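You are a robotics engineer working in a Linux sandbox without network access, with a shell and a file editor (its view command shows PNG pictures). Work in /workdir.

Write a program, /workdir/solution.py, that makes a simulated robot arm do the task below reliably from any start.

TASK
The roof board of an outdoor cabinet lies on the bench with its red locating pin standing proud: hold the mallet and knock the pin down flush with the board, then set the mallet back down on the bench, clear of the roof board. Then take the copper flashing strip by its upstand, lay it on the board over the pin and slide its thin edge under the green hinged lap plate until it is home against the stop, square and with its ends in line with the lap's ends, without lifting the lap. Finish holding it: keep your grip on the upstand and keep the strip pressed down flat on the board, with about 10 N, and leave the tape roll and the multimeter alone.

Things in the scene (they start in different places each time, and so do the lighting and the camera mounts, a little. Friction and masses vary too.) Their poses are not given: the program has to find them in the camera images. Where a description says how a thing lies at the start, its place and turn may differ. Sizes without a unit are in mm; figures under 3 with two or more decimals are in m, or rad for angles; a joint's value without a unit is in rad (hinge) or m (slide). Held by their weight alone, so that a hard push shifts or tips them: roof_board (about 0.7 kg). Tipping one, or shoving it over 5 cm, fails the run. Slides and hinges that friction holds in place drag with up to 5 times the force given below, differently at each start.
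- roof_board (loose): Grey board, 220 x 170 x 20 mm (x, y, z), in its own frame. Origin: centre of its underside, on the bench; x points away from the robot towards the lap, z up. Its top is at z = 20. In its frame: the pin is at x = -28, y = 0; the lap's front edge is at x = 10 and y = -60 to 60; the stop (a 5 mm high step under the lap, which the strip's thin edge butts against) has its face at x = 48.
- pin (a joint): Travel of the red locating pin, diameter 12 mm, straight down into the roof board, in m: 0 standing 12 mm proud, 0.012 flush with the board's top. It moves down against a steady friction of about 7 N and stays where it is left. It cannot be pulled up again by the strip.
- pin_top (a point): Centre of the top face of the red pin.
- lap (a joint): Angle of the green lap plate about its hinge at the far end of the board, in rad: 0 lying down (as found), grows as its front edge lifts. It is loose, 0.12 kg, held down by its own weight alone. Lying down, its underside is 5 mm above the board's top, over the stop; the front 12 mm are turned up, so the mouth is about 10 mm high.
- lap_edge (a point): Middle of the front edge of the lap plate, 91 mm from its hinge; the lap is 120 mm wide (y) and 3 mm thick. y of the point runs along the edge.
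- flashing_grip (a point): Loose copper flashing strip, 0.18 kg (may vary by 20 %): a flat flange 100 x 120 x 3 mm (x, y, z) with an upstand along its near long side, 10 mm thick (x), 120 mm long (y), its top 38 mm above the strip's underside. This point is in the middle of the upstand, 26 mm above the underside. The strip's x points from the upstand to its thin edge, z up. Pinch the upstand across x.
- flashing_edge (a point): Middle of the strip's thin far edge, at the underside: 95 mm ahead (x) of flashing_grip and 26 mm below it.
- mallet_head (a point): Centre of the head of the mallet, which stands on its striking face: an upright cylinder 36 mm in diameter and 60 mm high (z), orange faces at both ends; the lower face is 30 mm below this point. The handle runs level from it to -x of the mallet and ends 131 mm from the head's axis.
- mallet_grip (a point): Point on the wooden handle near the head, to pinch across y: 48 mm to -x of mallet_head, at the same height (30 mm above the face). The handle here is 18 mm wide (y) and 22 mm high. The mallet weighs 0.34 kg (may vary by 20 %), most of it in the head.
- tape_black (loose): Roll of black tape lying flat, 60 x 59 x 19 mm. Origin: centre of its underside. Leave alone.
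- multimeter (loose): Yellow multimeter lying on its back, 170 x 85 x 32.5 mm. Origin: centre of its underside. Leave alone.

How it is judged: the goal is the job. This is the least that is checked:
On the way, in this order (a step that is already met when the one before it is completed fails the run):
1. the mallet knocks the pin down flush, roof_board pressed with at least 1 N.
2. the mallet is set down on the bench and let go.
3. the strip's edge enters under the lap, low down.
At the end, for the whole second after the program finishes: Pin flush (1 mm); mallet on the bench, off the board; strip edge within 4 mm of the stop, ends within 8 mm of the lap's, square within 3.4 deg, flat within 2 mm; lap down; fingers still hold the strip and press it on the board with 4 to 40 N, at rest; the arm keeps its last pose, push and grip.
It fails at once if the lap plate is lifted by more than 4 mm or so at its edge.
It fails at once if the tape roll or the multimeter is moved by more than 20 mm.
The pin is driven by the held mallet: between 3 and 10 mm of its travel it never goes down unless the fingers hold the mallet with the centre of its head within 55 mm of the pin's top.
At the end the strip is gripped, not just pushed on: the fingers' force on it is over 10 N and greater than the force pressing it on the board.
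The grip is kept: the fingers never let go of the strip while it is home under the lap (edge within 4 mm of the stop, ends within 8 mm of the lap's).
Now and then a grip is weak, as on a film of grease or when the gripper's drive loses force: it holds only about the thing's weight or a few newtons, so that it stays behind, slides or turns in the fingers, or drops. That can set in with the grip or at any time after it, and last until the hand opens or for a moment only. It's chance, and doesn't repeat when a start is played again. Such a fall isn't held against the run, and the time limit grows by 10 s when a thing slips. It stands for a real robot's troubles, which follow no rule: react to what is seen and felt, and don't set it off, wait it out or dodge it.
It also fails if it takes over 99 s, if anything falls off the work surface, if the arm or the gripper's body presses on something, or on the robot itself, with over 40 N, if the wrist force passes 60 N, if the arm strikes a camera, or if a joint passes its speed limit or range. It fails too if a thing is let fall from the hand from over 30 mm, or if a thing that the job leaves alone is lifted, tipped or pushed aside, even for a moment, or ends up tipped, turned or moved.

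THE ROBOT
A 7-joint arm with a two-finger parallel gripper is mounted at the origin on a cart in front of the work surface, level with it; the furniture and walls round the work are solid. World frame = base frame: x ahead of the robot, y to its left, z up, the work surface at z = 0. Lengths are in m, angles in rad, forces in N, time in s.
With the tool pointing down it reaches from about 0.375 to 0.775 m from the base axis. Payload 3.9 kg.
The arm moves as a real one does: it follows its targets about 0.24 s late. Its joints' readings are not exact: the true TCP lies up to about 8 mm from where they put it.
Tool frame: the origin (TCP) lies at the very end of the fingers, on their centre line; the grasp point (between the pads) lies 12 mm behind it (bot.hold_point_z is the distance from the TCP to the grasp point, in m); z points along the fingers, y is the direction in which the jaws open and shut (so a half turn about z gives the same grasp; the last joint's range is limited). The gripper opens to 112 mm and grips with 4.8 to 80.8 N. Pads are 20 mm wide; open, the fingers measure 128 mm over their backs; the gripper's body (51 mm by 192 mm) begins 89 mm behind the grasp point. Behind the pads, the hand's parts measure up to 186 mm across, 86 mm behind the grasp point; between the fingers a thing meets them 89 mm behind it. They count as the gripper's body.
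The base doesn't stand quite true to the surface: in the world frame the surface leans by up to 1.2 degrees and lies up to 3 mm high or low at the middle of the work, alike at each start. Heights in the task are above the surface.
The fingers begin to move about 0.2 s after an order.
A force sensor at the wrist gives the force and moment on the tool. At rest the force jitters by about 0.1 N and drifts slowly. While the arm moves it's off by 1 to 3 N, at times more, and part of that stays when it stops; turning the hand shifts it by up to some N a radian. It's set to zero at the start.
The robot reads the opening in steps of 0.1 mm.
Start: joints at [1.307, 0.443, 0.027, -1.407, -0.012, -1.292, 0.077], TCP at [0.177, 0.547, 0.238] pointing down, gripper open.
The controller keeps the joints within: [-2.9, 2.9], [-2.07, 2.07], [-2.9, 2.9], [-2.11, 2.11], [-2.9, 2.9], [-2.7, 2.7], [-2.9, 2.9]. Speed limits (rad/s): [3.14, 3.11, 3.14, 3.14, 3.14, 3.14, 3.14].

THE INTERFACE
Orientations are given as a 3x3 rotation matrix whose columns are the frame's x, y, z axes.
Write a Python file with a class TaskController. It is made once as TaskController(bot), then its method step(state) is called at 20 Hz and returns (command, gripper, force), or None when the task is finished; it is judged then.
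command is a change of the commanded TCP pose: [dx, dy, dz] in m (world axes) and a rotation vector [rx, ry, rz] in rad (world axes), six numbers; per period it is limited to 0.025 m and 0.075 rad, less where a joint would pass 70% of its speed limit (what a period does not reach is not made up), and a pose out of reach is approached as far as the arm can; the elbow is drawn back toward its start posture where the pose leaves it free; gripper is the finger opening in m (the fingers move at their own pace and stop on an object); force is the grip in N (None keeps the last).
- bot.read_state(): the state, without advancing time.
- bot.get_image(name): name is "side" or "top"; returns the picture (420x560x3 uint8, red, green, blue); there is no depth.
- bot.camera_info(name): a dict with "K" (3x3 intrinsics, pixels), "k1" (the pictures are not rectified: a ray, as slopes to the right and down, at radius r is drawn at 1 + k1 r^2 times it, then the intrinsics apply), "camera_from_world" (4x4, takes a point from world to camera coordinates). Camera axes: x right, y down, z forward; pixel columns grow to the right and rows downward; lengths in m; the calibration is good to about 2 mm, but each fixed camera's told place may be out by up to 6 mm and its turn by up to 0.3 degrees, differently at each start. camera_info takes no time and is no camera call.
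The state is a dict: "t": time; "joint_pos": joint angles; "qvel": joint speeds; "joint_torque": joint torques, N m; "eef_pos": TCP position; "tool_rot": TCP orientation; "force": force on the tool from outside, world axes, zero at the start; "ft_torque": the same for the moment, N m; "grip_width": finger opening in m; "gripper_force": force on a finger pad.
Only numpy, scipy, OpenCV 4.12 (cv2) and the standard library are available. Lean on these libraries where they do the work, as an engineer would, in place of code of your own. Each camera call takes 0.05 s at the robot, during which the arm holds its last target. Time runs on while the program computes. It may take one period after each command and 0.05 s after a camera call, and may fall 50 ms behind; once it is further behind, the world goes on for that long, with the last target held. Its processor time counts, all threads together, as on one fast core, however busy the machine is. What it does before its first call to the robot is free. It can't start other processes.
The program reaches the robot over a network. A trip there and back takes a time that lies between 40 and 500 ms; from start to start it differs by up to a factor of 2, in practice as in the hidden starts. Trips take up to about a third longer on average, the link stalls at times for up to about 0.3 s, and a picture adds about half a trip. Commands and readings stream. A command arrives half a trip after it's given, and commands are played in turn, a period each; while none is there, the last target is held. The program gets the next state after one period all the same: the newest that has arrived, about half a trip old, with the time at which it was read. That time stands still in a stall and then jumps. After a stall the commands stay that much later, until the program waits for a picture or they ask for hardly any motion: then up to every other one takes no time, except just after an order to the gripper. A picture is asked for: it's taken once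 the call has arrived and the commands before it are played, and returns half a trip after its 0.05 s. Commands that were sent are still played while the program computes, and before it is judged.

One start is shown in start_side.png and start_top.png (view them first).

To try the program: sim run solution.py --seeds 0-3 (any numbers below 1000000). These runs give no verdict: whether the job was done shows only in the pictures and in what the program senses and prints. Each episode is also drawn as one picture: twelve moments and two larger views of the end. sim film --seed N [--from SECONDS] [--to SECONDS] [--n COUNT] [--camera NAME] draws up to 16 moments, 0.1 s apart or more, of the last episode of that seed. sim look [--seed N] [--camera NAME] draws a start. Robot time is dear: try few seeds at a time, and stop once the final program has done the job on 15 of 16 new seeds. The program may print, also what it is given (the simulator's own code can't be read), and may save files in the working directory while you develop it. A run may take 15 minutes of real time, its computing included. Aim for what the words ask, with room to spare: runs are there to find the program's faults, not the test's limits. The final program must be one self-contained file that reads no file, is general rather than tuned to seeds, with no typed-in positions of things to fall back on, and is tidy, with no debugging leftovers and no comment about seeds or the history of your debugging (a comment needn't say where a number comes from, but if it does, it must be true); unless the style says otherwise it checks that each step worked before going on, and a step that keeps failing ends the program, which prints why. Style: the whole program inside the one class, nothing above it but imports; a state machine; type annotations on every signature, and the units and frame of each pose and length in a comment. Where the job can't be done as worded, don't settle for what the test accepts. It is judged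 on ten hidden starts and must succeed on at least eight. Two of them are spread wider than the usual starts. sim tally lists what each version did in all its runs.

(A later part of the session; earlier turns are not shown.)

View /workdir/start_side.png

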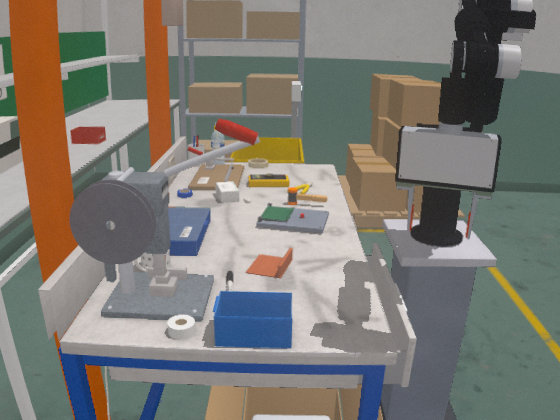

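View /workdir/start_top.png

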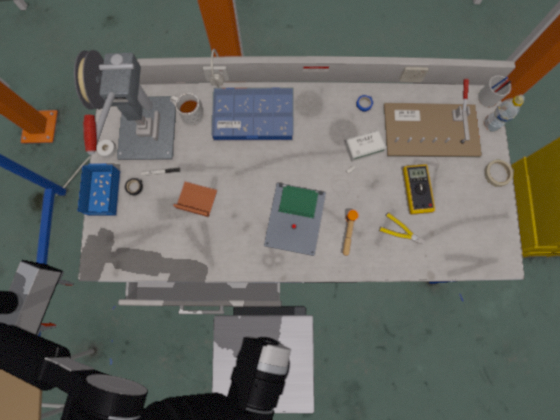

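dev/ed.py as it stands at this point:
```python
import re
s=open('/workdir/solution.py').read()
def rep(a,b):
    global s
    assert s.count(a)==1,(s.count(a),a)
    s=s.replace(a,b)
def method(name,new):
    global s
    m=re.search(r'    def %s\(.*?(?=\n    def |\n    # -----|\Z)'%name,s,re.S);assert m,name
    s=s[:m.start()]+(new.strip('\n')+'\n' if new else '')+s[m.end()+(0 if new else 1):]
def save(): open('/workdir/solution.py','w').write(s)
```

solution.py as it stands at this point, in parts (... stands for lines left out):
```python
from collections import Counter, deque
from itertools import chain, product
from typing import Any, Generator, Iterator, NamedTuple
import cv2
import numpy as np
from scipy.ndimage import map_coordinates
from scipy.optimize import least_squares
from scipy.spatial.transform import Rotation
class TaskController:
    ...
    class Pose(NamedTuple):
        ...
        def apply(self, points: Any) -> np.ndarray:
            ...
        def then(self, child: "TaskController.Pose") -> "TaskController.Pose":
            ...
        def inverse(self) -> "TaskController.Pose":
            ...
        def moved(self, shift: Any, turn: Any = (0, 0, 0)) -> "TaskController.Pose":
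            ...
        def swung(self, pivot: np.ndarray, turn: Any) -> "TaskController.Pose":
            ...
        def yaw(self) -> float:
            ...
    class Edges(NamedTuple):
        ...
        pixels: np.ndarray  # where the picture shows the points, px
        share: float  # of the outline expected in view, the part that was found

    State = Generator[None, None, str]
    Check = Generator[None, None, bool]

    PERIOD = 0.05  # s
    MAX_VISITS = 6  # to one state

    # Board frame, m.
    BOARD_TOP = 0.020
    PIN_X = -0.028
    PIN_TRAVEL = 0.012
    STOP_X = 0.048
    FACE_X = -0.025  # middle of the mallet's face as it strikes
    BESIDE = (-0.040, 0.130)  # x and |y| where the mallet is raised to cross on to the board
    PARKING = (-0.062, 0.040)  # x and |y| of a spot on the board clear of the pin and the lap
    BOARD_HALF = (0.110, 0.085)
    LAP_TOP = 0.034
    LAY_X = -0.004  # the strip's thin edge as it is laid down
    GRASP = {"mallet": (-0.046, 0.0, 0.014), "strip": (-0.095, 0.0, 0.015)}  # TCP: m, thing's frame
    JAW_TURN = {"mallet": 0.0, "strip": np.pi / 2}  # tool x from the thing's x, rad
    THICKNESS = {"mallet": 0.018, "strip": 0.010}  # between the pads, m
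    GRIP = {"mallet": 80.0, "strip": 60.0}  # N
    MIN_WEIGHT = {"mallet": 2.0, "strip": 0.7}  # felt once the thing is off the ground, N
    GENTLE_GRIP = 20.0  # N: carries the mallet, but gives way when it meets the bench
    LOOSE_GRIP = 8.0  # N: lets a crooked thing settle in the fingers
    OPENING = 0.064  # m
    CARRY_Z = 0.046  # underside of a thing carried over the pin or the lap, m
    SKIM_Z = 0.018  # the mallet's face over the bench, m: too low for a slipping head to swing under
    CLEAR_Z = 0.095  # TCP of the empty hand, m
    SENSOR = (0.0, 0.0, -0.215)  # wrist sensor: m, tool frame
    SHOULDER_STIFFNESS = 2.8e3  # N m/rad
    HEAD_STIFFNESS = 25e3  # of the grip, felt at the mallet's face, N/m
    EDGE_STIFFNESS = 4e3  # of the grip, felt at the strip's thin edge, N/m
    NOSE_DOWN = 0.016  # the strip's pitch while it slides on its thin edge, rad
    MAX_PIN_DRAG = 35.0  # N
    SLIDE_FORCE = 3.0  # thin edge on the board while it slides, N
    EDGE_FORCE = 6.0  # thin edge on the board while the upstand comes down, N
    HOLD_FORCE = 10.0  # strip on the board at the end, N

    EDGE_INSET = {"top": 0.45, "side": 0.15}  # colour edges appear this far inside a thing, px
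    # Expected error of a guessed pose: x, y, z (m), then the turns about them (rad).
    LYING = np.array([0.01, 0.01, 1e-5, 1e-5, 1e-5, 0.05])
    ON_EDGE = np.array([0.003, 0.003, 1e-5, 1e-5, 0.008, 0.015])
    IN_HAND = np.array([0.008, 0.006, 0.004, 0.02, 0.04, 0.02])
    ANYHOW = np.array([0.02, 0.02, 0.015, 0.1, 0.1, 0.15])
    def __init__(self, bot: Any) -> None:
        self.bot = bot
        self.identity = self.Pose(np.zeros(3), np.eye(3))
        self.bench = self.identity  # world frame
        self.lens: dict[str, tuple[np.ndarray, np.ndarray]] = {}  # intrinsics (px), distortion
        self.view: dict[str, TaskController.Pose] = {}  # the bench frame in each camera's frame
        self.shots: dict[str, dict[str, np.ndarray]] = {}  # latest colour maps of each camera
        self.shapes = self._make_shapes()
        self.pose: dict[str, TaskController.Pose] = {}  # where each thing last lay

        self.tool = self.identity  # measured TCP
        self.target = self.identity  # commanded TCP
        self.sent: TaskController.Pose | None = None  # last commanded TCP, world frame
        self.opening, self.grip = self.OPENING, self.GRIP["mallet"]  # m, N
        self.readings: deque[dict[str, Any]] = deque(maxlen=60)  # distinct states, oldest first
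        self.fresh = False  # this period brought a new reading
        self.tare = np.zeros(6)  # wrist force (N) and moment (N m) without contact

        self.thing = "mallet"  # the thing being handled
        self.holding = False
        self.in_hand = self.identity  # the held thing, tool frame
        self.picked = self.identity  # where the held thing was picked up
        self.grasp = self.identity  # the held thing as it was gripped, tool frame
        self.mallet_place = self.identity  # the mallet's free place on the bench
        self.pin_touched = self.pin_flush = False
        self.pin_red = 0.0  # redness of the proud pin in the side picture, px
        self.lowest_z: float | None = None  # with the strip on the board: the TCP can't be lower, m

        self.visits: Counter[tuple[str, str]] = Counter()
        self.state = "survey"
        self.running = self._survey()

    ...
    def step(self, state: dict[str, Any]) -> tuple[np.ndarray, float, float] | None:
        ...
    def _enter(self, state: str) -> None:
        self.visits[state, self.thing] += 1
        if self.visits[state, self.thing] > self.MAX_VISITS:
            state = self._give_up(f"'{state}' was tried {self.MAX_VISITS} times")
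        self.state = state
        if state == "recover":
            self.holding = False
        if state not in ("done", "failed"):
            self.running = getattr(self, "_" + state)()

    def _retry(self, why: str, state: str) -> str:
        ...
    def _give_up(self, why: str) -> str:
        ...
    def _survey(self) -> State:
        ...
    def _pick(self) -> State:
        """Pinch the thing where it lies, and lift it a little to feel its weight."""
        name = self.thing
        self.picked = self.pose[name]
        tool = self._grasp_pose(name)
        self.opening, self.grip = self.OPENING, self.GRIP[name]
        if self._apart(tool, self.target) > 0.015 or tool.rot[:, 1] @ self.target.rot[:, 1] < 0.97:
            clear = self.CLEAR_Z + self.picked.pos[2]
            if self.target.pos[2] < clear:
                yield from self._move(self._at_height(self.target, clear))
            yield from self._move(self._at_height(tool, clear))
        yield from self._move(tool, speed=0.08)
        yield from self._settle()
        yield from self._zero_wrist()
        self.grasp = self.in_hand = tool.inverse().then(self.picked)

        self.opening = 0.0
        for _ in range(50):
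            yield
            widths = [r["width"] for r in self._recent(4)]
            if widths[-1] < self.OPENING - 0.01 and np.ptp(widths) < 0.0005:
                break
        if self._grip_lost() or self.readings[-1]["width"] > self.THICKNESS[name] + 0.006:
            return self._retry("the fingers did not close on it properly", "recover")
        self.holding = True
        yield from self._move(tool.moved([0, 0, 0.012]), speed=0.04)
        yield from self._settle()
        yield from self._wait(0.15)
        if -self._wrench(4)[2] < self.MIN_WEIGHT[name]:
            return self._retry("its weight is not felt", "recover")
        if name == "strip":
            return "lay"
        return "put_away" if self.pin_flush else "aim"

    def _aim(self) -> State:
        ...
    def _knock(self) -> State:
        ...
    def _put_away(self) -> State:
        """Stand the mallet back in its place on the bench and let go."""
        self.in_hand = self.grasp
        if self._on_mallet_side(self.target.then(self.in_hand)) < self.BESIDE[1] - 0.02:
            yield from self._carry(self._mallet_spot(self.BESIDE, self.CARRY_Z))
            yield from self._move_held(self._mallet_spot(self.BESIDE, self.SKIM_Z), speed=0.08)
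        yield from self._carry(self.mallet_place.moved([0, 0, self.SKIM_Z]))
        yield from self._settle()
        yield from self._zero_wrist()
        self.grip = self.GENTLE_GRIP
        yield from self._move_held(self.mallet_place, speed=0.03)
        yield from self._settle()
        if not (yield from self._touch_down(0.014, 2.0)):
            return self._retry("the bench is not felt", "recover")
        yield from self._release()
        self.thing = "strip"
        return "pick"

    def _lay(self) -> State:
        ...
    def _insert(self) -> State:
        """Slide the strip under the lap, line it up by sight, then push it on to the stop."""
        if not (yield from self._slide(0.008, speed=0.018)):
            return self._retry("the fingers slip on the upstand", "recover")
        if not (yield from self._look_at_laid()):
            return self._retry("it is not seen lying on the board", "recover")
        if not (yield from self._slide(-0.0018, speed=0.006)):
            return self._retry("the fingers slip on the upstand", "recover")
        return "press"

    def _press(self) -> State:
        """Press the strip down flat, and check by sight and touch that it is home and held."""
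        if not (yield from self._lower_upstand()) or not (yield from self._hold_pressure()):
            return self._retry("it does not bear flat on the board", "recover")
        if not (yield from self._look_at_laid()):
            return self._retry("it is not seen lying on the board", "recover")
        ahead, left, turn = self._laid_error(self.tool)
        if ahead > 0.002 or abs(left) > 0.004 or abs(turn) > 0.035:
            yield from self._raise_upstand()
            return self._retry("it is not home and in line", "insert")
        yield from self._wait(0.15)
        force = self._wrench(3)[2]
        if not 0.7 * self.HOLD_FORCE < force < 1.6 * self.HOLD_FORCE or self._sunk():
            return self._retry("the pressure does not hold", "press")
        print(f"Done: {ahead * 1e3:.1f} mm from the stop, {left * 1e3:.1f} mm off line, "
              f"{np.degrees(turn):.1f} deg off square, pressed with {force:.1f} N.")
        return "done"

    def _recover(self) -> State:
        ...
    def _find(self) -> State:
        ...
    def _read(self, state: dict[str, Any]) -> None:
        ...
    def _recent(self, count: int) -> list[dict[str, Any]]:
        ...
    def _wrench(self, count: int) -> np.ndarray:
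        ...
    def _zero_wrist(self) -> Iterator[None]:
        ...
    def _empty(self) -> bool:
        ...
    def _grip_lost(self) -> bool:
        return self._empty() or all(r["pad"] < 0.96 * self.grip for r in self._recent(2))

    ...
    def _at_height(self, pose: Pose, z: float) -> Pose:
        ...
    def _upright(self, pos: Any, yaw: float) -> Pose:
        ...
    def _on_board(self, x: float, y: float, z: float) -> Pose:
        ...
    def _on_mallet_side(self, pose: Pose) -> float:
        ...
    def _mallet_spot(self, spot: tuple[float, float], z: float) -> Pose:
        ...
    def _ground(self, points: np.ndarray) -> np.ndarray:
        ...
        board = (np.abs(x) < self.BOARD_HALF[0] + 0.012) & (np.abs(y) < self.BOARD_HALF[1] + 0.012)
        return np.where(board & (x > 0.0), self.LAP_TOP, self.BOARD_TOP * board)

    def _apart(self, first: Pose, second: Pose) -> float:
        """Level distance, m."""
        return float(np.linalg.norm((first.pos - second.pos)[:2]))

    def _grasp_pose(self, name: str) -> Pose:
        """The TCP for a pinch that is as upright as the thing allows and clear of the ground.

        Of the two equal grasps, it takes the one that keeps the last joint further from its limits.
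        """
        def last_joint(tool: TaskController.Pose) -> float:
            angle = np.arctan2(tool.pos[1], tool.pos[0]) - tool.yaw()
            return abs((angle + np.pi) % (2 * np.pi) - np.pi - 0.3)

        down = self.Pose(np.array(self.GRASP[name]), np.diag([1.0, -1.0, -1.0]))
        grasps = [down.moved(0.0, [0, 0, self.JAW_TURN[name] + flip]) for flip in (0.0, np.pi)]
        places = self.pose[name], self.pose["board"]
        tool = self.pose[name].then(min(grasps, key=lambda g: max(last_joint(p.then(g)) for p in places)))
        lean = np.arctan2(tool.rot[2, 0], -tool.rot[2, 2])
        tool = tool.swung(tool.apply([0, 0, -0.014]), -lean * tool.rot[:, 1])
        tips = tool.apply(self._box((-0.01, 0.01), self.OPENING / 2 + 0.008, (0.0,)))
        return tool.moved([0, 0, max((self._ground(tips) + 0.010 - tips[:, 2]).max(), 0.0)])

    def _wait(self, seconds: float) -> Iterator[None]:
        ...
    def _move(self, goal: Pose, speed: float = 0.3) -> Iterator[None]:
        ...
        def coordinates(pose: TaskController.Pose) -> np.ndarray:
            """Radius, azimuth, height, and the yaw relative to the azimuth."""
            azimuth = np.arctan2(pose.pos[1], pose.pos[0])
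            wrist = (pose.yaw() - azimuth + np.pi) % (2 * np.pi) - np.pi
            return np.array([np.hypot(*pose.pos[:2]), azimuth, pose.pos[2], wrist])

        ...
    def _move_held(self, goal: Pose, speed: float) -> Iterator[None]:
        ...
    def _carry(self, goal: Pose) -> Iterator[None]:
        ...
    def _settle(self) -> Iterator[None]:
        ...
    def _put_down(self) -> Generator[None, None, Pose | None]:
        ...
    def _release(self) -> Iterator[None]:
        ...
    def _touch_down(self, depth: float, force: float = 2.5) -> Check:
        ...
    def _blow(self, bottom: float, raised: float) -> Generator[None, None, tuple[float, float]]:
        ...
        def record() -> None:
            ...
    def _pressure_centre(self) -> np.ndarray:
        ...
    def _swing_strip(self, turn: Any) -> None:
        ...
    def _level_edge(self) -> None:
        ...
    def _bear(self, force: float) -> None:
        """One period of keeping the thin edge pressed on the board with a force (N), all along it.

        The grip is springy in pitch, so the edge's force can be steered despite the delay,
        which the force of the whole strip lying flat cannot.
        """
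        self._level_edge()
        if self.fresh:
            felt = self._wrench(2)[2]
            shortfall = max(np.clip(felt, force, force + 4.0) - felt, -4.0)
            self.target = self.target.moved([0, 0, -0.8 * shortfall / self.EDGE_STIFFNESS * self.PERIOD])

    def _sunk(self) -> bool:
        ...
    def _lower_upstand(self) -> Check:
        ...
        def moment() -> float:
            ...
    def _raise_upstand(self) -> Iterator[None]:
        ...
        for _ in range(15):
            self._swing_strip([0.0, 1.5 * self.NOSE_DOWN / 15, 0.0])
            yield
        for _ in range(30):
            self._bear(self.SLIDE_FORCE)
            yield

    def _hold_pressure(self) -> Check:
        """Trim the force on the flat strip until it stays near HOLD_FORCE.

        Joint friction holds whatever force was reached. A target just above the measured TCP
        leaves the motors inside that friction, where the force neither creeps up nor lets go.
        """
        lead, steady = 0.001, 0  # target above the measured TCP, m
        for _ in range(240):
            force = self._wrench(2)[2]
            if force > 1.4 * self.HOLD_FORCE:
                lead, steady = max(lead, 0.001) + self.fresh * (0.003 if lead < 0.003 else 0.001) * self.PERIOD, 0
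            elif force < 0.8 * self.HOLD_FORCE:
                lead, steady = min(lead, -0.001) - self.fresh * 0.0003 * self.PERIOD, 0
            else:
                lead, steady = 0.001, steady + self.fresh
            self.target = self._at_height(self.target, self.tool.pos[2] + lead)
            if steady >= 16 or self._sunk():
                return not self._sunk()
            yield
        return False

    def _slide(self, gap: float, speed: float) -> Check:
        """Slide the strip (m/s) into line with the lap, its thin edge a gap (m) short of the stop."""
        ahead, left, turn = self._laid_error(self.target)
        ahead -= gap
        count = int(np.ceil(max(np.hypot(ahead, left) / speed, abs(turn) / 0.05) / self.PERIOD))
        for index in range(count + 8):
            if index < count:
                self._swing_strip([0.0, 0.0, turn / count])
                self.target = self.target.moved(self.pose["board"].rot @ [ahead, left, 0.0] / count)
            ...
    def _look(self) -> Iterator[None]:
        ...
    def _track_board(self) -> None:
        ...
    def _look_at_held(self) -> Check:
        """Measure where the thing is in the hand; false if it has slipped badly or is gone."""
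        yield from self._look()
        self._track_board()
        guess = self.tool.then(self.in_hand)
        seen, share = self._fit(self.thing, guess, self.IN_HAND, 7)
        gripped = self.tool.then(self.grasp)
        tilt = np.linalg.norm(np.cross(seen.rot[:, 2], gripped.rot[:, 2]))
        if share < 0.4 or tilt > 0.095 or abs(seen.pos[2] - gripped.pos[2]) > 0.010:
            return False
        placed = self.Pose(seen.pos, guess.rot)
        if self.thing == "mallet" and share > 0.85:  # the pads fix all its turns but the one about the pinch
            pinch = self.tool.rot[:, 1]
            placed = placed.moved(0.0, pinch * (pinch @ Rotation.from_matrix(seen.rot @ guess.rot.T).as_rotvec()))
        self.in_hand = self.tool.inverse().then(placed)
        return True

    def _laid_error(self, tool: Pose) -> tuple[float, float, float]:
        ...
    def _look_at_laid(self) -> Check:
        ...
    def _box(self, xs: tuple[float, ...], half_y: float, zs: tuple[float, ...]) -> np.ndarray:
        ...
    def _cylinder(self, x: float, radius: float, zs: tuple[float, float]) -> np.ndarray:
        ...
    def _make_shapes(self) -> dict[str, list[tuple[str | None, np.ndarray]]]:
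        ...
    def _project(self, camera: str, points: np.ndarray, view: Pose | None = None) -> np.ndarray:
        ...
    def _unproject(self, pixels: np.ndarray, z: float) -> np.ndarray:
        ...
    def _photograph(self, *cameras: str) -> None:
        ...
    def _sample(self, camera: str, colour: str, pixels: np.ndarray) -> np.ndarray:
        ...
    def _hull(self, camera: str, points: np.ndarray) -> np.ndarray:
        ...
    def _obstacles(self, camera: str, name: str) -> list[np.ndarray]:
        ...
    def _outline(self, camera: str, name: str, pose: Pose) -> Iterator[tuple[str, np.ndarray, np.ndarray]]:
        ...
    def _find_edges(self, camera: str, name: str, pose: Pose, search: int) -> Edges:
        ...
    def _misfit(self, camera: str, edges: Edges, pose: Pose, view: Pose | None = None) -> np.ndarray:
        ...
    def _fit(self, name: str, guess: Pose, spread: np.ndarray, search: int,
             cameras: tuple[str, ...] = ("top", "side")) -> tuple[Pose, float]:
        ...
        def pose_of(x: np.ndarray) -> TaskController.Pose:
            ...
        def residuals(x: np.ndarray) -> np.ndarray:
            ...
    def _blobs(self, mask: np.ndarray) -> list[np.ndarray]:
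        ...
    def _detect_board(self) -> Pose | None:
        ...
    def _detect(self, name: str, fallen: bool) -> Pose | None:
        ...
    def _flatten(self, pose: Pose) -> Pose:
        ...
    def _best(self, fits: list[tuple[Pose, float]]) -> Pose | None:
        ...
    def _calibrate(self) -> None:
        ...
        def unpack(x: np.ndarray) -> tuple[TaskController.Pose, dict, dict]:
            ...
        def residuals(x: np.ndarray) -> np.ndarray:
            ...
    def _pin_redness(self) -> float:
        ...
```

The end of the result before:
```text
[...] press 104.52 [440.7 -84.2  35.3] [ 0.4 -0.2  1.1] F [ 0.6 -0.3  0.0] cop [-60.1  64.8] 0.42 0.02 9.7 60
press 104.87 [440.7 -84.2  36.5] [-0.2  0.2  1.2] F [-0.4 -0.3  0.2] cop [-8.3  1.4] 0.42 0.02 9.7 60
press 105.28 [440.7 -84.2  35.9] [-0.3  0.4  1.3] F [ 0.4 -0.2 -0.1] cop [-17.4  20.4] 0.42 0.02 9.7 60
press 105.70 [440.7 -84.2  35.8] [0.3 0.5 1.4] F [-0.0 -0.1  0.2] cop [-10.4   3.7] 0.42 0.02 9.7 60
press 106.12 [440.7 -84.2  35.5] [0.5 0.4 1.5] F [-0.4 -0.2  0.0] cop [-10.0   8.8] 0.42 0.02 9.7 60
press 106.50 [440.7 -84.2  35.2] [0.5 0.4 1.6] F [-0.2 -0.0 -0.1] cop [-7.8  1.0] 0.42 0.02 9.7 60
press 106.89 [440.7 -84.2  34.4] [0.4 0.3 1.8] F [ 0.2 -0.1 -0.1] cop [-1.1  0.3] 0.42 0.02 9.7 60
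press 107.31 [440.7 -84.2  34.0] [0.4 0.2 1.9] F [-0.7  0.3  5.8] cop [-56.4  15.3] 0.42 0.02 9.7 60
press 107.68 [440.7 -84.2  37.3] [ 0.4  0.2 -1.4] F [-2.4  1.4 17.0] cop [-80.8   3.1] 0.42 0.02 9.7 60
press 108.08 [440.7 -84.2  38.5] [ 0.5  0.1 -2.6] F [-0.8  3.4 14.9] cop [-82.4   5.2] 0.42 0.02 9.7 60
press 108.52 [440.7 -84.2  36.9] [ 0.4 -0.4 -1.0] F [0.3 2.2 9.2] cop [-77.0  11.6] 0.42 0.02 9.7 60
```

```bash
cd /workdir; python3 - <<'E'
import sys;sys.path.insert(0,'dev')
from ed import *
rep("EDGE_FORCE = 6.0","EDGE_FORCE = 6.5")
method('_hold_pressure','''
    def _hold_pressure(self) -> Check:
        """Trim the force on the flat strip until it stays near HOLD_FORCE.

        Too much is eased off by pulling up against the joints' friction, too little is made up by
        pitching the thin edge down. The target then rests at the height of the flat strip.
        """
        flat = rest = self.tool.pos[2]  # TCP heights, m
        pull, steady = 0.0, 0  # m; readings
        for _ in range(200):
            force = self._wrench(2)[2]
            steady = steady + self.fresh if 0.75 <= force / self.HOLD_FORCE <= 1.4 else 0
            if force > 1.4 * self.HOLD_FORCE:
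                pull += self.fresh * (0.003 if pull < 0.002 else 0.001) * self.PERIOD
                rest = min(self.tool.pos[2], flat + 0.0006)
            else:
                pull = 0.0
            if force < 0.75 * self.HOLD_FORCE and self.fresh:
                self._swing_strip([0.0, 0.005 * self.PERIOD, 0.0])
            self.target = self._at_height(self.target, rest + 0.0003 + min(pull, 0.007))
            if steady >= 16 or self._sunk():
                break
            yield
        return not self._sunk()
''')
rep("0.7 * self.HOLD_FORCE < force < 1.6 * self.HOLD_FORCE","0.65 < force / self.HOLD_FORCE < 1.6")
rep("np.clip(felt, force, force + 4.0) - felt, -4.0)","np.clip(felt, force, force + 1.5) - felt, -2.0)")
rep('''            return self._retry("the fingers slip on the upstand", "recover")
        return "press"
''','''            return self._retry("the fingers slip on the upstand", "recover")
        ahead = self.pose["board"].rot[:, 0]
        for _ in range(40):  # friction may have left the arm short of its target
            if self._laid_error(self.tool)[0] < 0.0 or -self._wrench(2)[:3] @ ahead > 5.0:
                break
            self.target = self.target.moved(0.001 * self.PERIOD * ahead)
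            self._bear(self.SLIDE_FORCE)
            yield
        return "press"
''')
rep('''        return self._empty() or all(r["pad"] < 0.96 * self.grip for r in self._recent(2))''','''        return self._empty() or all(r["pad"] < self.firm for r in self._recent(2))''')
rep('''        self.holding = False
        self.in_hand = self.identity''','''        self.holding = False
        self.firm = 0.0  # pad force below which the grip has gone weak, N
        self.in_hand = self.identity''')
rep('''        self.opening = 0.0
''','''        self.opening, self.firm = 0.0, 0.8 * self.grip
''')
rep('''            return self._retry("its weight is not felt", "recover")
''','''            return self._retry("its weight is not felt", "recover")
        self.firm = 0.95 * min(self.grip, max(r["pad"] for r in self._recent(3)))
''')
rep("self.grip = self.GENTLE_GRIP\n","self.grip, self.firm = self.GENTLE_GRIP, 0.5 * self.GENTLE_GRIP\n")
rep('''        gripped = self.tool.then(self.grasp)
        tilt = np.linalg.norm(np.cross(seen.rot[:, 2], gripped.rot[:, 2]))
        if share < 0.4 or tilt > 0.095 or abs(seen.pos[2] - gripped.pos[2]) > 0.010:
''','''        tilt = np.linalg.norm(np.cross(seen.rot[:, 2], guess.rot[:, 2]))
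        if share < 0.4 or tilt > 0.11 or abs(seen.pos[2] - guess.pos[2]) > 0.010:
''')
rep('''        Of the two equal grasps, it takes the one that keeps the last joint further from its limits.
        """
        def last_joint(tool: TaskController.Pose) -> float:
            angle = np.arctan2(tool.pos[1], tool.pos[0]) - tool.yaw()
            return abs((angle + np.pi) % (2 * np.pi) - np.pi - 0.3)
''','''        Of the two equal grasps, it takes the nearer one that keeps the last joint off its limits,
        here and at the board.
        """
        def cost(grasp: TaskController.Pose) -> tuple[float, float]:
            here, there = (self._wrist(self.pose[n].then(grasp)) for n in (name, "board"))
            return max(abs(here + 0.3), abs(there + 0.3), 2.2), abs(here - self._wrist(self.target))
''')
rep('''        places = self.pose[name], self.pose["board"]
        tool = self.pose[name].then(min(grasps, key=lambda g: max(last_joint(p.then(g)) for p in places)))
''','''        tool = self.pose[name].then(min(grasps, key=cost))
''')
rep('''    def _grasp_pose(''','''    def _wrist(self, tool: Pose) -> float:
        """Yaw of the tool from its bearing at the base (rad): about minus the last joint's angle."""
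        return (tool.yaw() - np.arctan2(tool.pos[1], tool.pos[0]) + np.pi) % (2 * np.pi) - np.pi

    def _grasp_pose(''')
rep('''            azimuth = np.arctan2(pose.pos[1], pose.pos[0])
            wrist = (pose.yaw() - azimuth + np.pi) % (2 * np.pi) - np.pi
            return np.array([np.hypot(*pose.pos[:2]), azimuth, pose.pos[2], wrist])
''','''            x, y, z = pose.pos
            return np.array([np.hypot(x, y), np.arctan2(y, x), z, self._wrist(pose)])
''')
rep("MAX_VISITS = 6","MAX_VISITS = 5")
save()
E
rm dev/fault.json; sim run dev/w.py --seeds 12-23 | grep -v "drawn\|printed\|  red \|touch after\|blow"
```

```text
seed 12: ran (70.02 s, 0.19 s of it while the program computed)
  peaks (forces smoothed over 0.04 s; joint_speed as a share of its limit): {'wrist_N': 30.57, 'joint_speed': 0.19}
      pad [78.3, 78.3, 58.3, 44.8] w [17.6, 17.6, 17.6, 17.7] Fz 1.8
    5.7 s, pick (mallet): the fingers lost their hold; next: recover
      10.0 recover mallet [ 2.  -0.6  0. ] [-0.   0.   0.3] 0.88
      16.8 aim mallet [-0.8 -0.1  0. ] [-0.2 -0.1 -0.1] 0.83
      27.3 knock mallet [ 0.4 -2.7 -1.1] [-0.2 -0.1  0.4] 0.83
      51.0 lay strip [ 1.4 -0.8 -0.4] [ 0.1  0.3 -0.1] 1.00
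      58.7 insert strip [ 0.3 -0.3 -0. ] [-0.  -0.1  0.3] 1.00
         err [ 7.8 -0.2 -0.3] F [-1.2  0.2  5.1] cop [ 1.3 -0.3] tilt [-0.9  0.1]
      68.2 press strip [ 0.1  0.9 -0. ] [-0.  -0.3  0.3] 1.00
         err [-1.2 -0.1 -0.3] F [-8.3  2.1 12.8] cop [-28.   1.] tilt [-0.2  0.1]
    Done: -1.2 mm from the stop, -0.1 mm off line, -0.3 deg off square, pressed with 13.2 N.
    pick@1 recover@6 pick@10 aim@13 knock@18 put_away@27 pick@36 lay@47 insert@55 press@61 done@68
    LOG r399_330 q7 2.00
seed 13: ran (60.66 s, 0.2 s of it while the program computed)
  peaks (forces smoothed over 0.04 s; joint_speed as a share of its limit): {'wrist_N': 21.49, 'joint_speed': 0.17}
      12.9 aim mallet [-1.8 -0.2 -0.7] [-0.3  2.4 -0.2] 0.84
      22.9 knock mallet [-0.3 -3.6 -1.5] [-0.3  2.4  0. ] 0.92
      42.7 lay strip [-1.2 -2.8 -1.4] [ 0.   0.4 -0.1] 0.95
      50.7 insert strip [-0.3  1.2 -0. ] [-0.  -0.1 -0.2] 1.00
         err [ 7.6 -1.5  0.2] F [-0.7  0.5  4.1] cop [ -3.  -12.5] tilt [-0.9 -0.1]
      58.9 press strip [ 0.1  0.4 -0. ] [-0.  -0.2  0.1] 1.00
         err [-0.6  0.  -0.1] F [-8.6  1.3 13.3] cop [-36.7   2.6] tilt [-0.3 -0.1]
    Done: -0.6 mm from the stop, 0.0 mm off line, -0.1 deg off square, pressed with 14.4 N.
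    pick@1 aim@9 knock@14 put_away@23 pick@28 lay@39 insert@46 press@53 done@59
    LOG r540_270 q7 1.87
seed 14: ran (69.97 s, 0.23 s of it while the program computed)
  peaks (forces smoothed over 0.04 s; joint_speed as a share of its limit): {'wrist_N': 31.46, 'joint_speed': 0.22}
      15.1 aim mallet [ 1.6 -3.  -1.1] [-0.4  0.2  0.7] 0.96
      26.4 knock mallet [-0.2  1.7  0.2] [-0.4  0.3  0.3] 0.98
      48.6 lay strip [ 0.3  2.9 -0.9] [-0.1  0.1 -0. ] 1.00
      56.1 insert strip [-0.3 -2.9 -0. ] [ 0.  -0.4 -0. ] 1.00
         err [10.4  1.7 -0. ] F [-1.7  0.2  7.5] cop [  6.6 -31.3] tilt [-0.9 -0.2]
      64.9 press strip [ 0.2  0.1 -0. ] [ 0.  -0.4  0. ] 1.00
         err [-0.8  0.1 -0.2] F [-8.9 -2.3 14.4] cop [-33.7  -0.9] tilt [-0.3 -0.2]
      pad [60.2, 60.2, 60.2, 60.2] w [9.8, 9.8, 9.8, 9.8] Fz 18.0
    65.0 s, press (strip): the pressure does not hold; next: press
      68.2 press strip [ 0.2 -0.2 -0. ] [ 0.  -0.2  0.1] 1.00
         err [-1.   0.2 -0.4] F [-7.2 -2.5 10.5] cop [-17.1   4.3] tilt [-0.3 -0.2]
    Done: -1.0 mm from the stop, 0.2 mm off line, -0.4 deg off square, pressed with 10.7 N.
    pick@1 aim@11 knock@16 put_away@26 pick@34 lay@45 insert@52 press@58 press@65 done@68
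    LOG r581_249 q7 1.58
seed 15: ran (62.32 s, 0.26 s of it while the program computed)
  peaks (forces smoothed over 0.04 s; joint_speed as a share of its limit): {'wrist_N': 29.01, 'joint_speed': 0.3}
      12.9 aim mallet [ 2.  -5.  -0.2] [-0.2 -0.2 -0.6] 0.94
      25.0 knock mallet [-0.3  3.   0.9] [-0.2  0.1 -0.9] 0.91
      43.4 lay strip [-4.   5.7  0.1] [ 0.3  0.6 -0.5] 1.00
      51.1 insert strip [-0.3 -5.9 -0. ] [-0.  -0.4 -0. ] 1.00
         err [11.9  6.3  0.1] F [-2.1  0.2  7.5] cop [14.2  3.7] tilt [-0.9 -0.1]
      60.5 press strip [ 0.4  0.6 -0. ] [-0.  -0.3  0.2] 1.00
         err [-1.5  0.3 -0.4] F [-8.8  1.3 11.1] cop [-14.3  11.6] tilt [-0.2 -0.1]
    Done: -1.5 mm from the stop, 0.3 mm off line, -0.4 deg off square, pressed with 12.1 N.
    pick@1 aim@9 knock@15 put_away@25 pick@31 lay@40 insert@47 press@53 done@61
    LOG r488_139 q7 1.21
seed 16: ran (61.73 s, 0.21 s of it while the program computed)
  peaks (forces smoothed over 0.04 s; joint_speed as a share of its limit): {'wrist_N': 23.51, 'joint_speed': 0.23}
      9.9 aim mallet [ 1.1 -8.2 -1.4] [-0.2  2.1  1. ] 0.94
      20.3 knock mallet [-0.1 -4.2 -1.5] [-0.3  0.1  0.4] 0.97
      35.4 lay strip [-1.9 -8.  -0.8] [-0.4 -0.1  0.3] 0.96
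      43.3 insert strip [-1.1  0.4 -0. ] [-0.  -0.4 -0.5] 1.00
         err [ 7.9 -0.8  0.4] F [-1.2  0.1  5.7] cop [-7.7 15.3] tilt [-0.9  0.5]
      49.2 press strip [ 0.7  0.5 -0. ] [-0.  -0.4  0.1] 1.00
         err [-1.1  0.1 -0.1] F [-8.8 -1.2 17.5] cop [-23.8  13.4] tilt [-0.9  0.5]
      pad [60.9, 60.9, 60.9, 60.9] w [9.8, 9.8, 9.8, 9.8] Fz 16.9
    49.4 s, press (strip): the pressure does not hold; next: press
      52.0 press strip [-0.  0. -0.] [-0.  -0.3  0.1] 1.00
         err [-1.1  0.1 -0.2] F [-8.3 -1.3 16.3] cop [-25.2  14.8] tilt [-0.9  0.5]
      pad [60.9, 60.9, 60.9, 60.9] w [9.8, 9.8, 9.8, 9.8] Fz 16.7
    52.1 s, press (strip): the pressure does not hold; next: press
      54.8 press strip [ 0.1 -0.  -0. ] [-0.  -0.2  0.1] 1.00
         err [-1.2  0.1 -0.3] F [-8.5 -1.4 15.2] cop [-20.2  16.9] tilt [-0.9  0.5]
      pad [60.9, 60.9, 60.9, 60.9] w [9.8, 9.8, 9.8, 9.8] Fz 17.0
    55.0 s, press (strip): the pressure does not hold; next: press
      57.4 press strip [-0. -0. -0.] [-0.  -0.1  0.1] 1.00
         err [-1.2  0.1 -0.4] F [-8.3 -1.3 14.5] cop [-17.3  14.2] tilt [-0.9  0.5]
      pad [60.9, 60.9, 60.9, 60.9] w [9.8, 9.8, 9.8, 9.8] Fz 17.2
    57.6 s, press (strip): the pressure does not hold; next: press
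      60.0 press strip [ 0.1 -0.  -0. ] [-0.  -0.1  0. ] 1.00
         err [-1.3  0.2 -0.4] F [-7.9 -1.5 13. ] cop [-10.4  14.9] tilt [-0.9  0.5]
    Done: -1.3 mm from the stop, 0.2 mm off line, -0.4 deg off square, pressed with 13.8 N.
    pick@1 aim@7 knock@11 put_away@20 pick@25 lay@31 insert@39 press@46 press@49 press@52 press@55 press@58 done@60
    LOG r464_208 q7 1.69
seed 17: ran (66.3 s, 0.22 s of it while the program computed)
  peaks (forces smoothed over 0.04 s; joint_speed as a share of its limit): {'wrist_N': 24.51, 'joint_speed': 0.23}
      14.8 aim mallet [ 3.5 -5.8 -1.4] [-0.1 -0.4 -0.2] 0.97
      26.4 knock mallet [-0.4  1.9  0.1] [-0.1  0.5 -0.5] 0.97
      45.8 lay strip [-6.2  0.5 -0.6] [ 0.2  0.4 -0.5] 1.00
      53.5 insert strip [-1.  -1.9 -0. ] [-0.  -0.3 -0.5] 1.00
         err [10.5  1.4  0.5] F [-1.5  0.1  8. ] cop [  8.5 -24.5] tilt [-0.9 -0. ]
      64.6 press board [ 2.7 -0.1  0. ] [ 0.  -0.  -0.3] 0.96
      64.6 press strip [ 0.7 -0.6 -0. ] [-0.  -0.  -0.1] 1.00
         err [-2.1 -0.6 -0.1] F [-7.3  2.2  8.5] cop [-0.9 -8.5] tilt [-0.4 -0.1]
    Done: -2.1 mm from the stop, -0.6 mm off line, -0.1 deg off square, pressed with 8.4 N.
    pick@1 aim@10 knock@16 put_away@26 pick@33 lay@42 insert@49 press@56 done@65
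    LOG r506_280 q7 1.33
seed 18: ran (96.73 s, 0.33 s of it while the program computed)
  peaks (forces smoothed over 0.04 s; joint_speed as a share of its limit): {'wrist_N': 31.8, 'joint_speed': 0.23}
      pad [79.0, 79.0, 79.0, 79.0] w [17.5, 17.5, 17.5, 17.5] Fz -1.1
    11.7 s, pick (mallet): its weight is not felt; next: recover
      15.3 recover mallet [0.8 3.1 0. ] [-0.  0. -1.] 0.61
      18.8 find mallet [ -3.9 -11.4  13.4] [-4.5 -3.5  7.8] 0.49
      18.8 find mallet [-2.5 -0.2 -9.5] [-0.3  0.2  7.6] 0.75
      pad [0.0, 0.0, 0.0, 0.0] w [64.0, 64.0, 64.0, 64.0] Fz 2.7
    18.8 s, find (mallet): it is hidden, or lies so that it cannot be gripped; next: find
      pad [0.0, 0.0, 0.0, 0.0] w [64.0, 64.0, 64.0, 64.0] Fz 2.7
    21.6 s, find (mallet): it is hidden, or lies so that it cannot be gripped; next: find
      24.4 find mallet [  4.4 -17.8 -23.7] [-19.1   0.1  -0.2] 0.64
      24.4 find mallet [-10.6 -14.3 -21.4] [-17.6   0.8   0.6] 0.44
      24.4 find mallet [-2.4 -0.3 -9.7] [-0.2  0.2  5.9] 0.75
      24.4 find mallet [-3.7 -8.6 13. ] [-4.2 -3.5  6.5] 0.53
      pad [0.0, 0.0, 0.0, 0.0] w [64.0, 64.0, 64.0, 64.0] Fz 2.5
    24.4 s, find (mallet): it is hidden, or lies so that it cannot be gripped; next: find
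      27.3 find mallet [-2.3 -0.3 -9.6] [-0.2  0.2  6. ] 0.76
      27.3 find mallet [-3.7 -8.8 12.3] [-3.4 -3.9  6.8] 0.38
      27.3 find mallet [ 0.2 -0.   0. ] [-0.   0.   0.1] 0.76
      41.4 aim mallet [ 3.4 -3.3 -0.6] [-0.2 -0.7 -0.5] 0.94
      54.8 knock mallet [-0.   4.1  1.3] [-0.3 -0.  -1. ] 0.97
      77.0 lay strip [-0.2  1.2 -1. ] [-0.4  0.   0.9] 0.92
      85.2 insert strip [-2.1 -0.2 -0. ] [-0.  -0.4 -0.1] 1.00
         err [10.  -0.1  0.1] F [-0.9  0.2  5.6] cop [-3.5  1.9] tilt [-0.9  0. ]
      94.9 press strip [ 0.2 -0.1 -0. ] [-0.  -0.3  0.1] 1.00
         err [-1.5  0.5 -0.2] F [-6.7  1.6 14.6] cop [-37.4   0.5] tilt [0.1 0. ]
    Done: -1.5 mm from the stop, 0.5 mm off line, -0.2 deg off square, pressed with 14.8 N.
    pick@1 recover@12 find@15 find@19 find@22 find@24 pick@27 aim@37 knock@42 put_away@55 pick@63 lay@74 insert@81 press@88 done@95
    LOG r517_364 q7 1.54
seed 19: ran (71.76 s, 0.21 s of it while the program computed)
  peaks (forces smoothed over 0.04 s; joint_speed as a share of its limit): {'wrist_N': 23.22, 'joint_speed': 0.28}
      pad [79.6, 79.6, 60.0, 23.8] w [17.6, 17.5, 17.6, 17.8] Fz 0.2
    8.9 s, pick (mallet): the fingers did not close on it properly; next: recover
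      11.3 recover mallet [0.6 1.7 0. ] [ 0.   0.  -0.8] 0.97
      18.6 aim mallet [ 2.9 -2.6 -1.3] [-0.2 -0.2 -0.5] 0.94
      30.8 knock mallet [0.  2.9 0.9] [-0.2  0.3 -0.9] 0.95
      52.4 lay strip [ 5.1  2.  -0.8] [-0.  -0.1  0.7] 0.98
      60.5 insert strip [-1.6 -1.7 -0. ] [-0.  -0.3 -0.2] 1.00
         err [ 9.7  1.7 -0.2] F [-0.9  0.4  3.3] cop [ 11.4 -27.8] tilt [-0.9 -0. ]
      70.0 press strip [ 0.  -0.1 -0. ] [-0.  -0.3 -0. ] 1.00
         err [-1.1 -0.3 -0.2] F [-6.9 -1.1  9.5] cop [-18.2  14.5] tilt [ 0.1 -0.1]
    Done: -1.1 mm from the stop, -0.3 mm off line, -0.2 deg off square, pressed with 9.3 N.
    pick@1 recover@9 pick@11 aim@14 knock@20 put_away@31 pick@39 lay@49 insert@56 press@63 done@70
    LOG r516_154 q7 1.25
seed 20: ran (61.95 s, 0.21 s of it while the program computed)
  peaks (forces smoothed over 0.04 s; joint_speed as a share of its limit): {'wrist_N': 24.58, 'joint_speed': 0.21}
      13.3 aim mallet [  1.5 -13.7  -3.9] [-0.3  1.1  1.4] 0.99
      24.6 knock mallet [-0.1 -0.5 -0. ] [-0.5  0.2  0.3] 1.00
      44.1 lay strip [-0.6  0.1 -0.8] [-0.1  0.6 -0.5] 0.96
      51.6 insert strip [-0.5 -2.5 -0. ] [-0.  -0.4 -0.3] 1.00
         err [9.9 2.3 0.1] F [-1.7 -0.1  6.5] cop [ 4.3 -1.3] tilt [-0.9  0. ]
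      60.3 press strip [ 0.2 -0.2 -0. ] [-0.  -0.4 -0.1] 1.00
         err [-0.1  0.3  0. ] F [-8.3 -0.3 10.8] cop [-11.8   1.3] tilt [-0.2 -0. ]
    Done: -0.1 mm from the stop, 0.3 mm off line, 0.0 deg off square, pressed with 11.0 N.
    pick@1 aim@9 knock@14 put_away@25 pick@30 lay@41 insert@47 press@54 done@60
    LOG r398_289 q7 1.59
seed 21: ran (73.3 s, 0.22 s of it while the program computed)
  peaks (forces smoothed over 0.04 s; joint_speed as a share of its limit): {'wrist_N': 22.09, 'joint_speed': 0.22}
      14.5 aim mallet [  2.6 -10.7  -3.1] [-0.1  0.2  0.3] 0.96
      25.4 knock mallet [-0.3  7.3  1.7] [-0.3  0.7 -0.7] 0.95
      pad [60.0, 60.0, 33.5, 30.2] w [9.7, 9.7, 9.8, 9.8] Fz 1.2
    38.9 s, pick (strip): the fingers lost their hold; next: recover
      41.0 recover strip [-2.  -1.4 -0. ] [-0.  -0.  -0.7] 1.00
      pad [59.9, 50.2, 46.5, 45.8] w [9.7, 9.7, 9.8, 9.8] Fz 1.7
    42.6 s, pick (strip): the fingers lost their hold; next: recover
      46.1 recover strip [-1.  -0.5 -0. ] [-0.  -0.  -0.8] 1.00
      52.4 lay strip [-3.2  2.1 -1.8] [ 0.3  0.7 -0.2] 0.96
      61.4 insert strip [-0.6 -1.3 -0. ] [-0.  -0.2  0.1] 1.00
         err [ 7.8  1.  -0.1] F [-1.   0.3  5.1] cop [  0.2 -12.4] tilt [-0.9 -0.4]
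      71.6 press strip [ 0.4  0.6 -0. ] [-0.  -0.3  0.2] 1.00
         err [-1.4  0.1 -0.1] F [-6.8  3.2 13.8] cop [-32.7  -4. ] tilt [-0.1 -0.4]
    Done: -1.4 mm from the stop, 0.1 mm off line, -0.1 deg off square, pressed with 13.8 N.
    pick@1 aim@11 knock@16 put_away@25 pick@31 recover@39 pick@41 recover@43 pick@46 lay@49 insert@57 press@63 done@72
    LOG r543_291 q7 1.34
seed 22: ran (71.05 s, 0.17 s of it while the program computed)
  peaks (forces smoothed over 0.04 s; joint_speed as a share of its limit): {'wrist_N': 23.65, 'joint_speed': 0.22}
      pad [79.9, 18.9, 10.2, 7.7] w [17.5, 17.9, 17.9, 17.9] Fz 0.6
    10.1 s, pick (mallet): the fingers did not close on it properly; next: recover
      12.6 recover mallet [ 0.2 -4.6  0. ] [ 0.  -0.  -0.6] 1.00
      19.4 aim mallet [ 2.1 -8.3 -2.6] [0.8 0.7 0.9] 0.99
      31.1 knock mallet [-0.3 -0.3  0.1] [0.1 0.2 0. ] 0.99
      51.5 lay strip [-5.2 -0.7 -2.4] [-0.1  0.2 -0.3] 0.97
      59.4 insert strip [-0.4 -1.6 -0. ] [-0.  -0.4 -0.4] 1.00
         err [9.1 1.4 0.2] F [-1.7  0.   7.5] cop [  5.7 -16.3] tilt [-0.9 -0. ]
      69.3 press strip [-0.1 -0.2 -0. ] [-0.  -0.3 -0.1] 1.00
         err [-0.7  0.3  0.1] F [-9.3 -0.5 10.8] cop [-12.7  -6.4] tilt [-0.3 -0.1]
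    Done: -0.7 mm from the stop, 0.3 mm off line, 0.1 deg off square, pressed with 11.2 N.
    pick@1 recover@10 pick@13 aim@16 knock@21 put_away@31 pick@36 lay@47 insert@55 press@61 done@69
    LOG r502_280 q7 1.70
seed 23: ran (66.41 s, 0.2 s of it while the program computed)
  peaks (forces smoothed over 0.04 s; joint_speed as a share of its limit): {'wrist_N': 27.63, 'joint_speed': 0.17}
      13.4 aim mallet [-2.  -0.1  1.1] [ 0.1  0.7 -0.4] 0.92
      23.3 knock mallet [-0.5 -8.1 -2.3] [ 0.1 -0.5  0.1] 0.94
      42.0 lay strip [-0.5 -3.5 -1.6] [-0.4 -0.1 -0.3] 1.00
      49.7 insert strip [-1.5 -0.  -0. ] [-0.  -0.3 -0.5] 1.00
         err [ 8.4 -0.9  0.6] F [-1.1  0.4  5.8] cop [ -7.1 -14.5] tilt [-0.9  0. ]
      64.7 press strip [-0.2 -0.2 -0. ] [-0.  -0.3 -0.3] 1.00
         err [-0.5 -0.   0.5] F [-8.2  2.7 10.8] cop [-12.6  -5.9] tilt [-0.2  0. ]
    Done: -0.5 mm from the stop, -0.0 mm off line, 0.5 deg off square, pressed with 10.8 N.
    pick@1 aim@10 knock@14 put_away@23 pick@28 lay@38 insert@46 press@52 done@65
    LOG r551_152 q7 1.74
12 run
```

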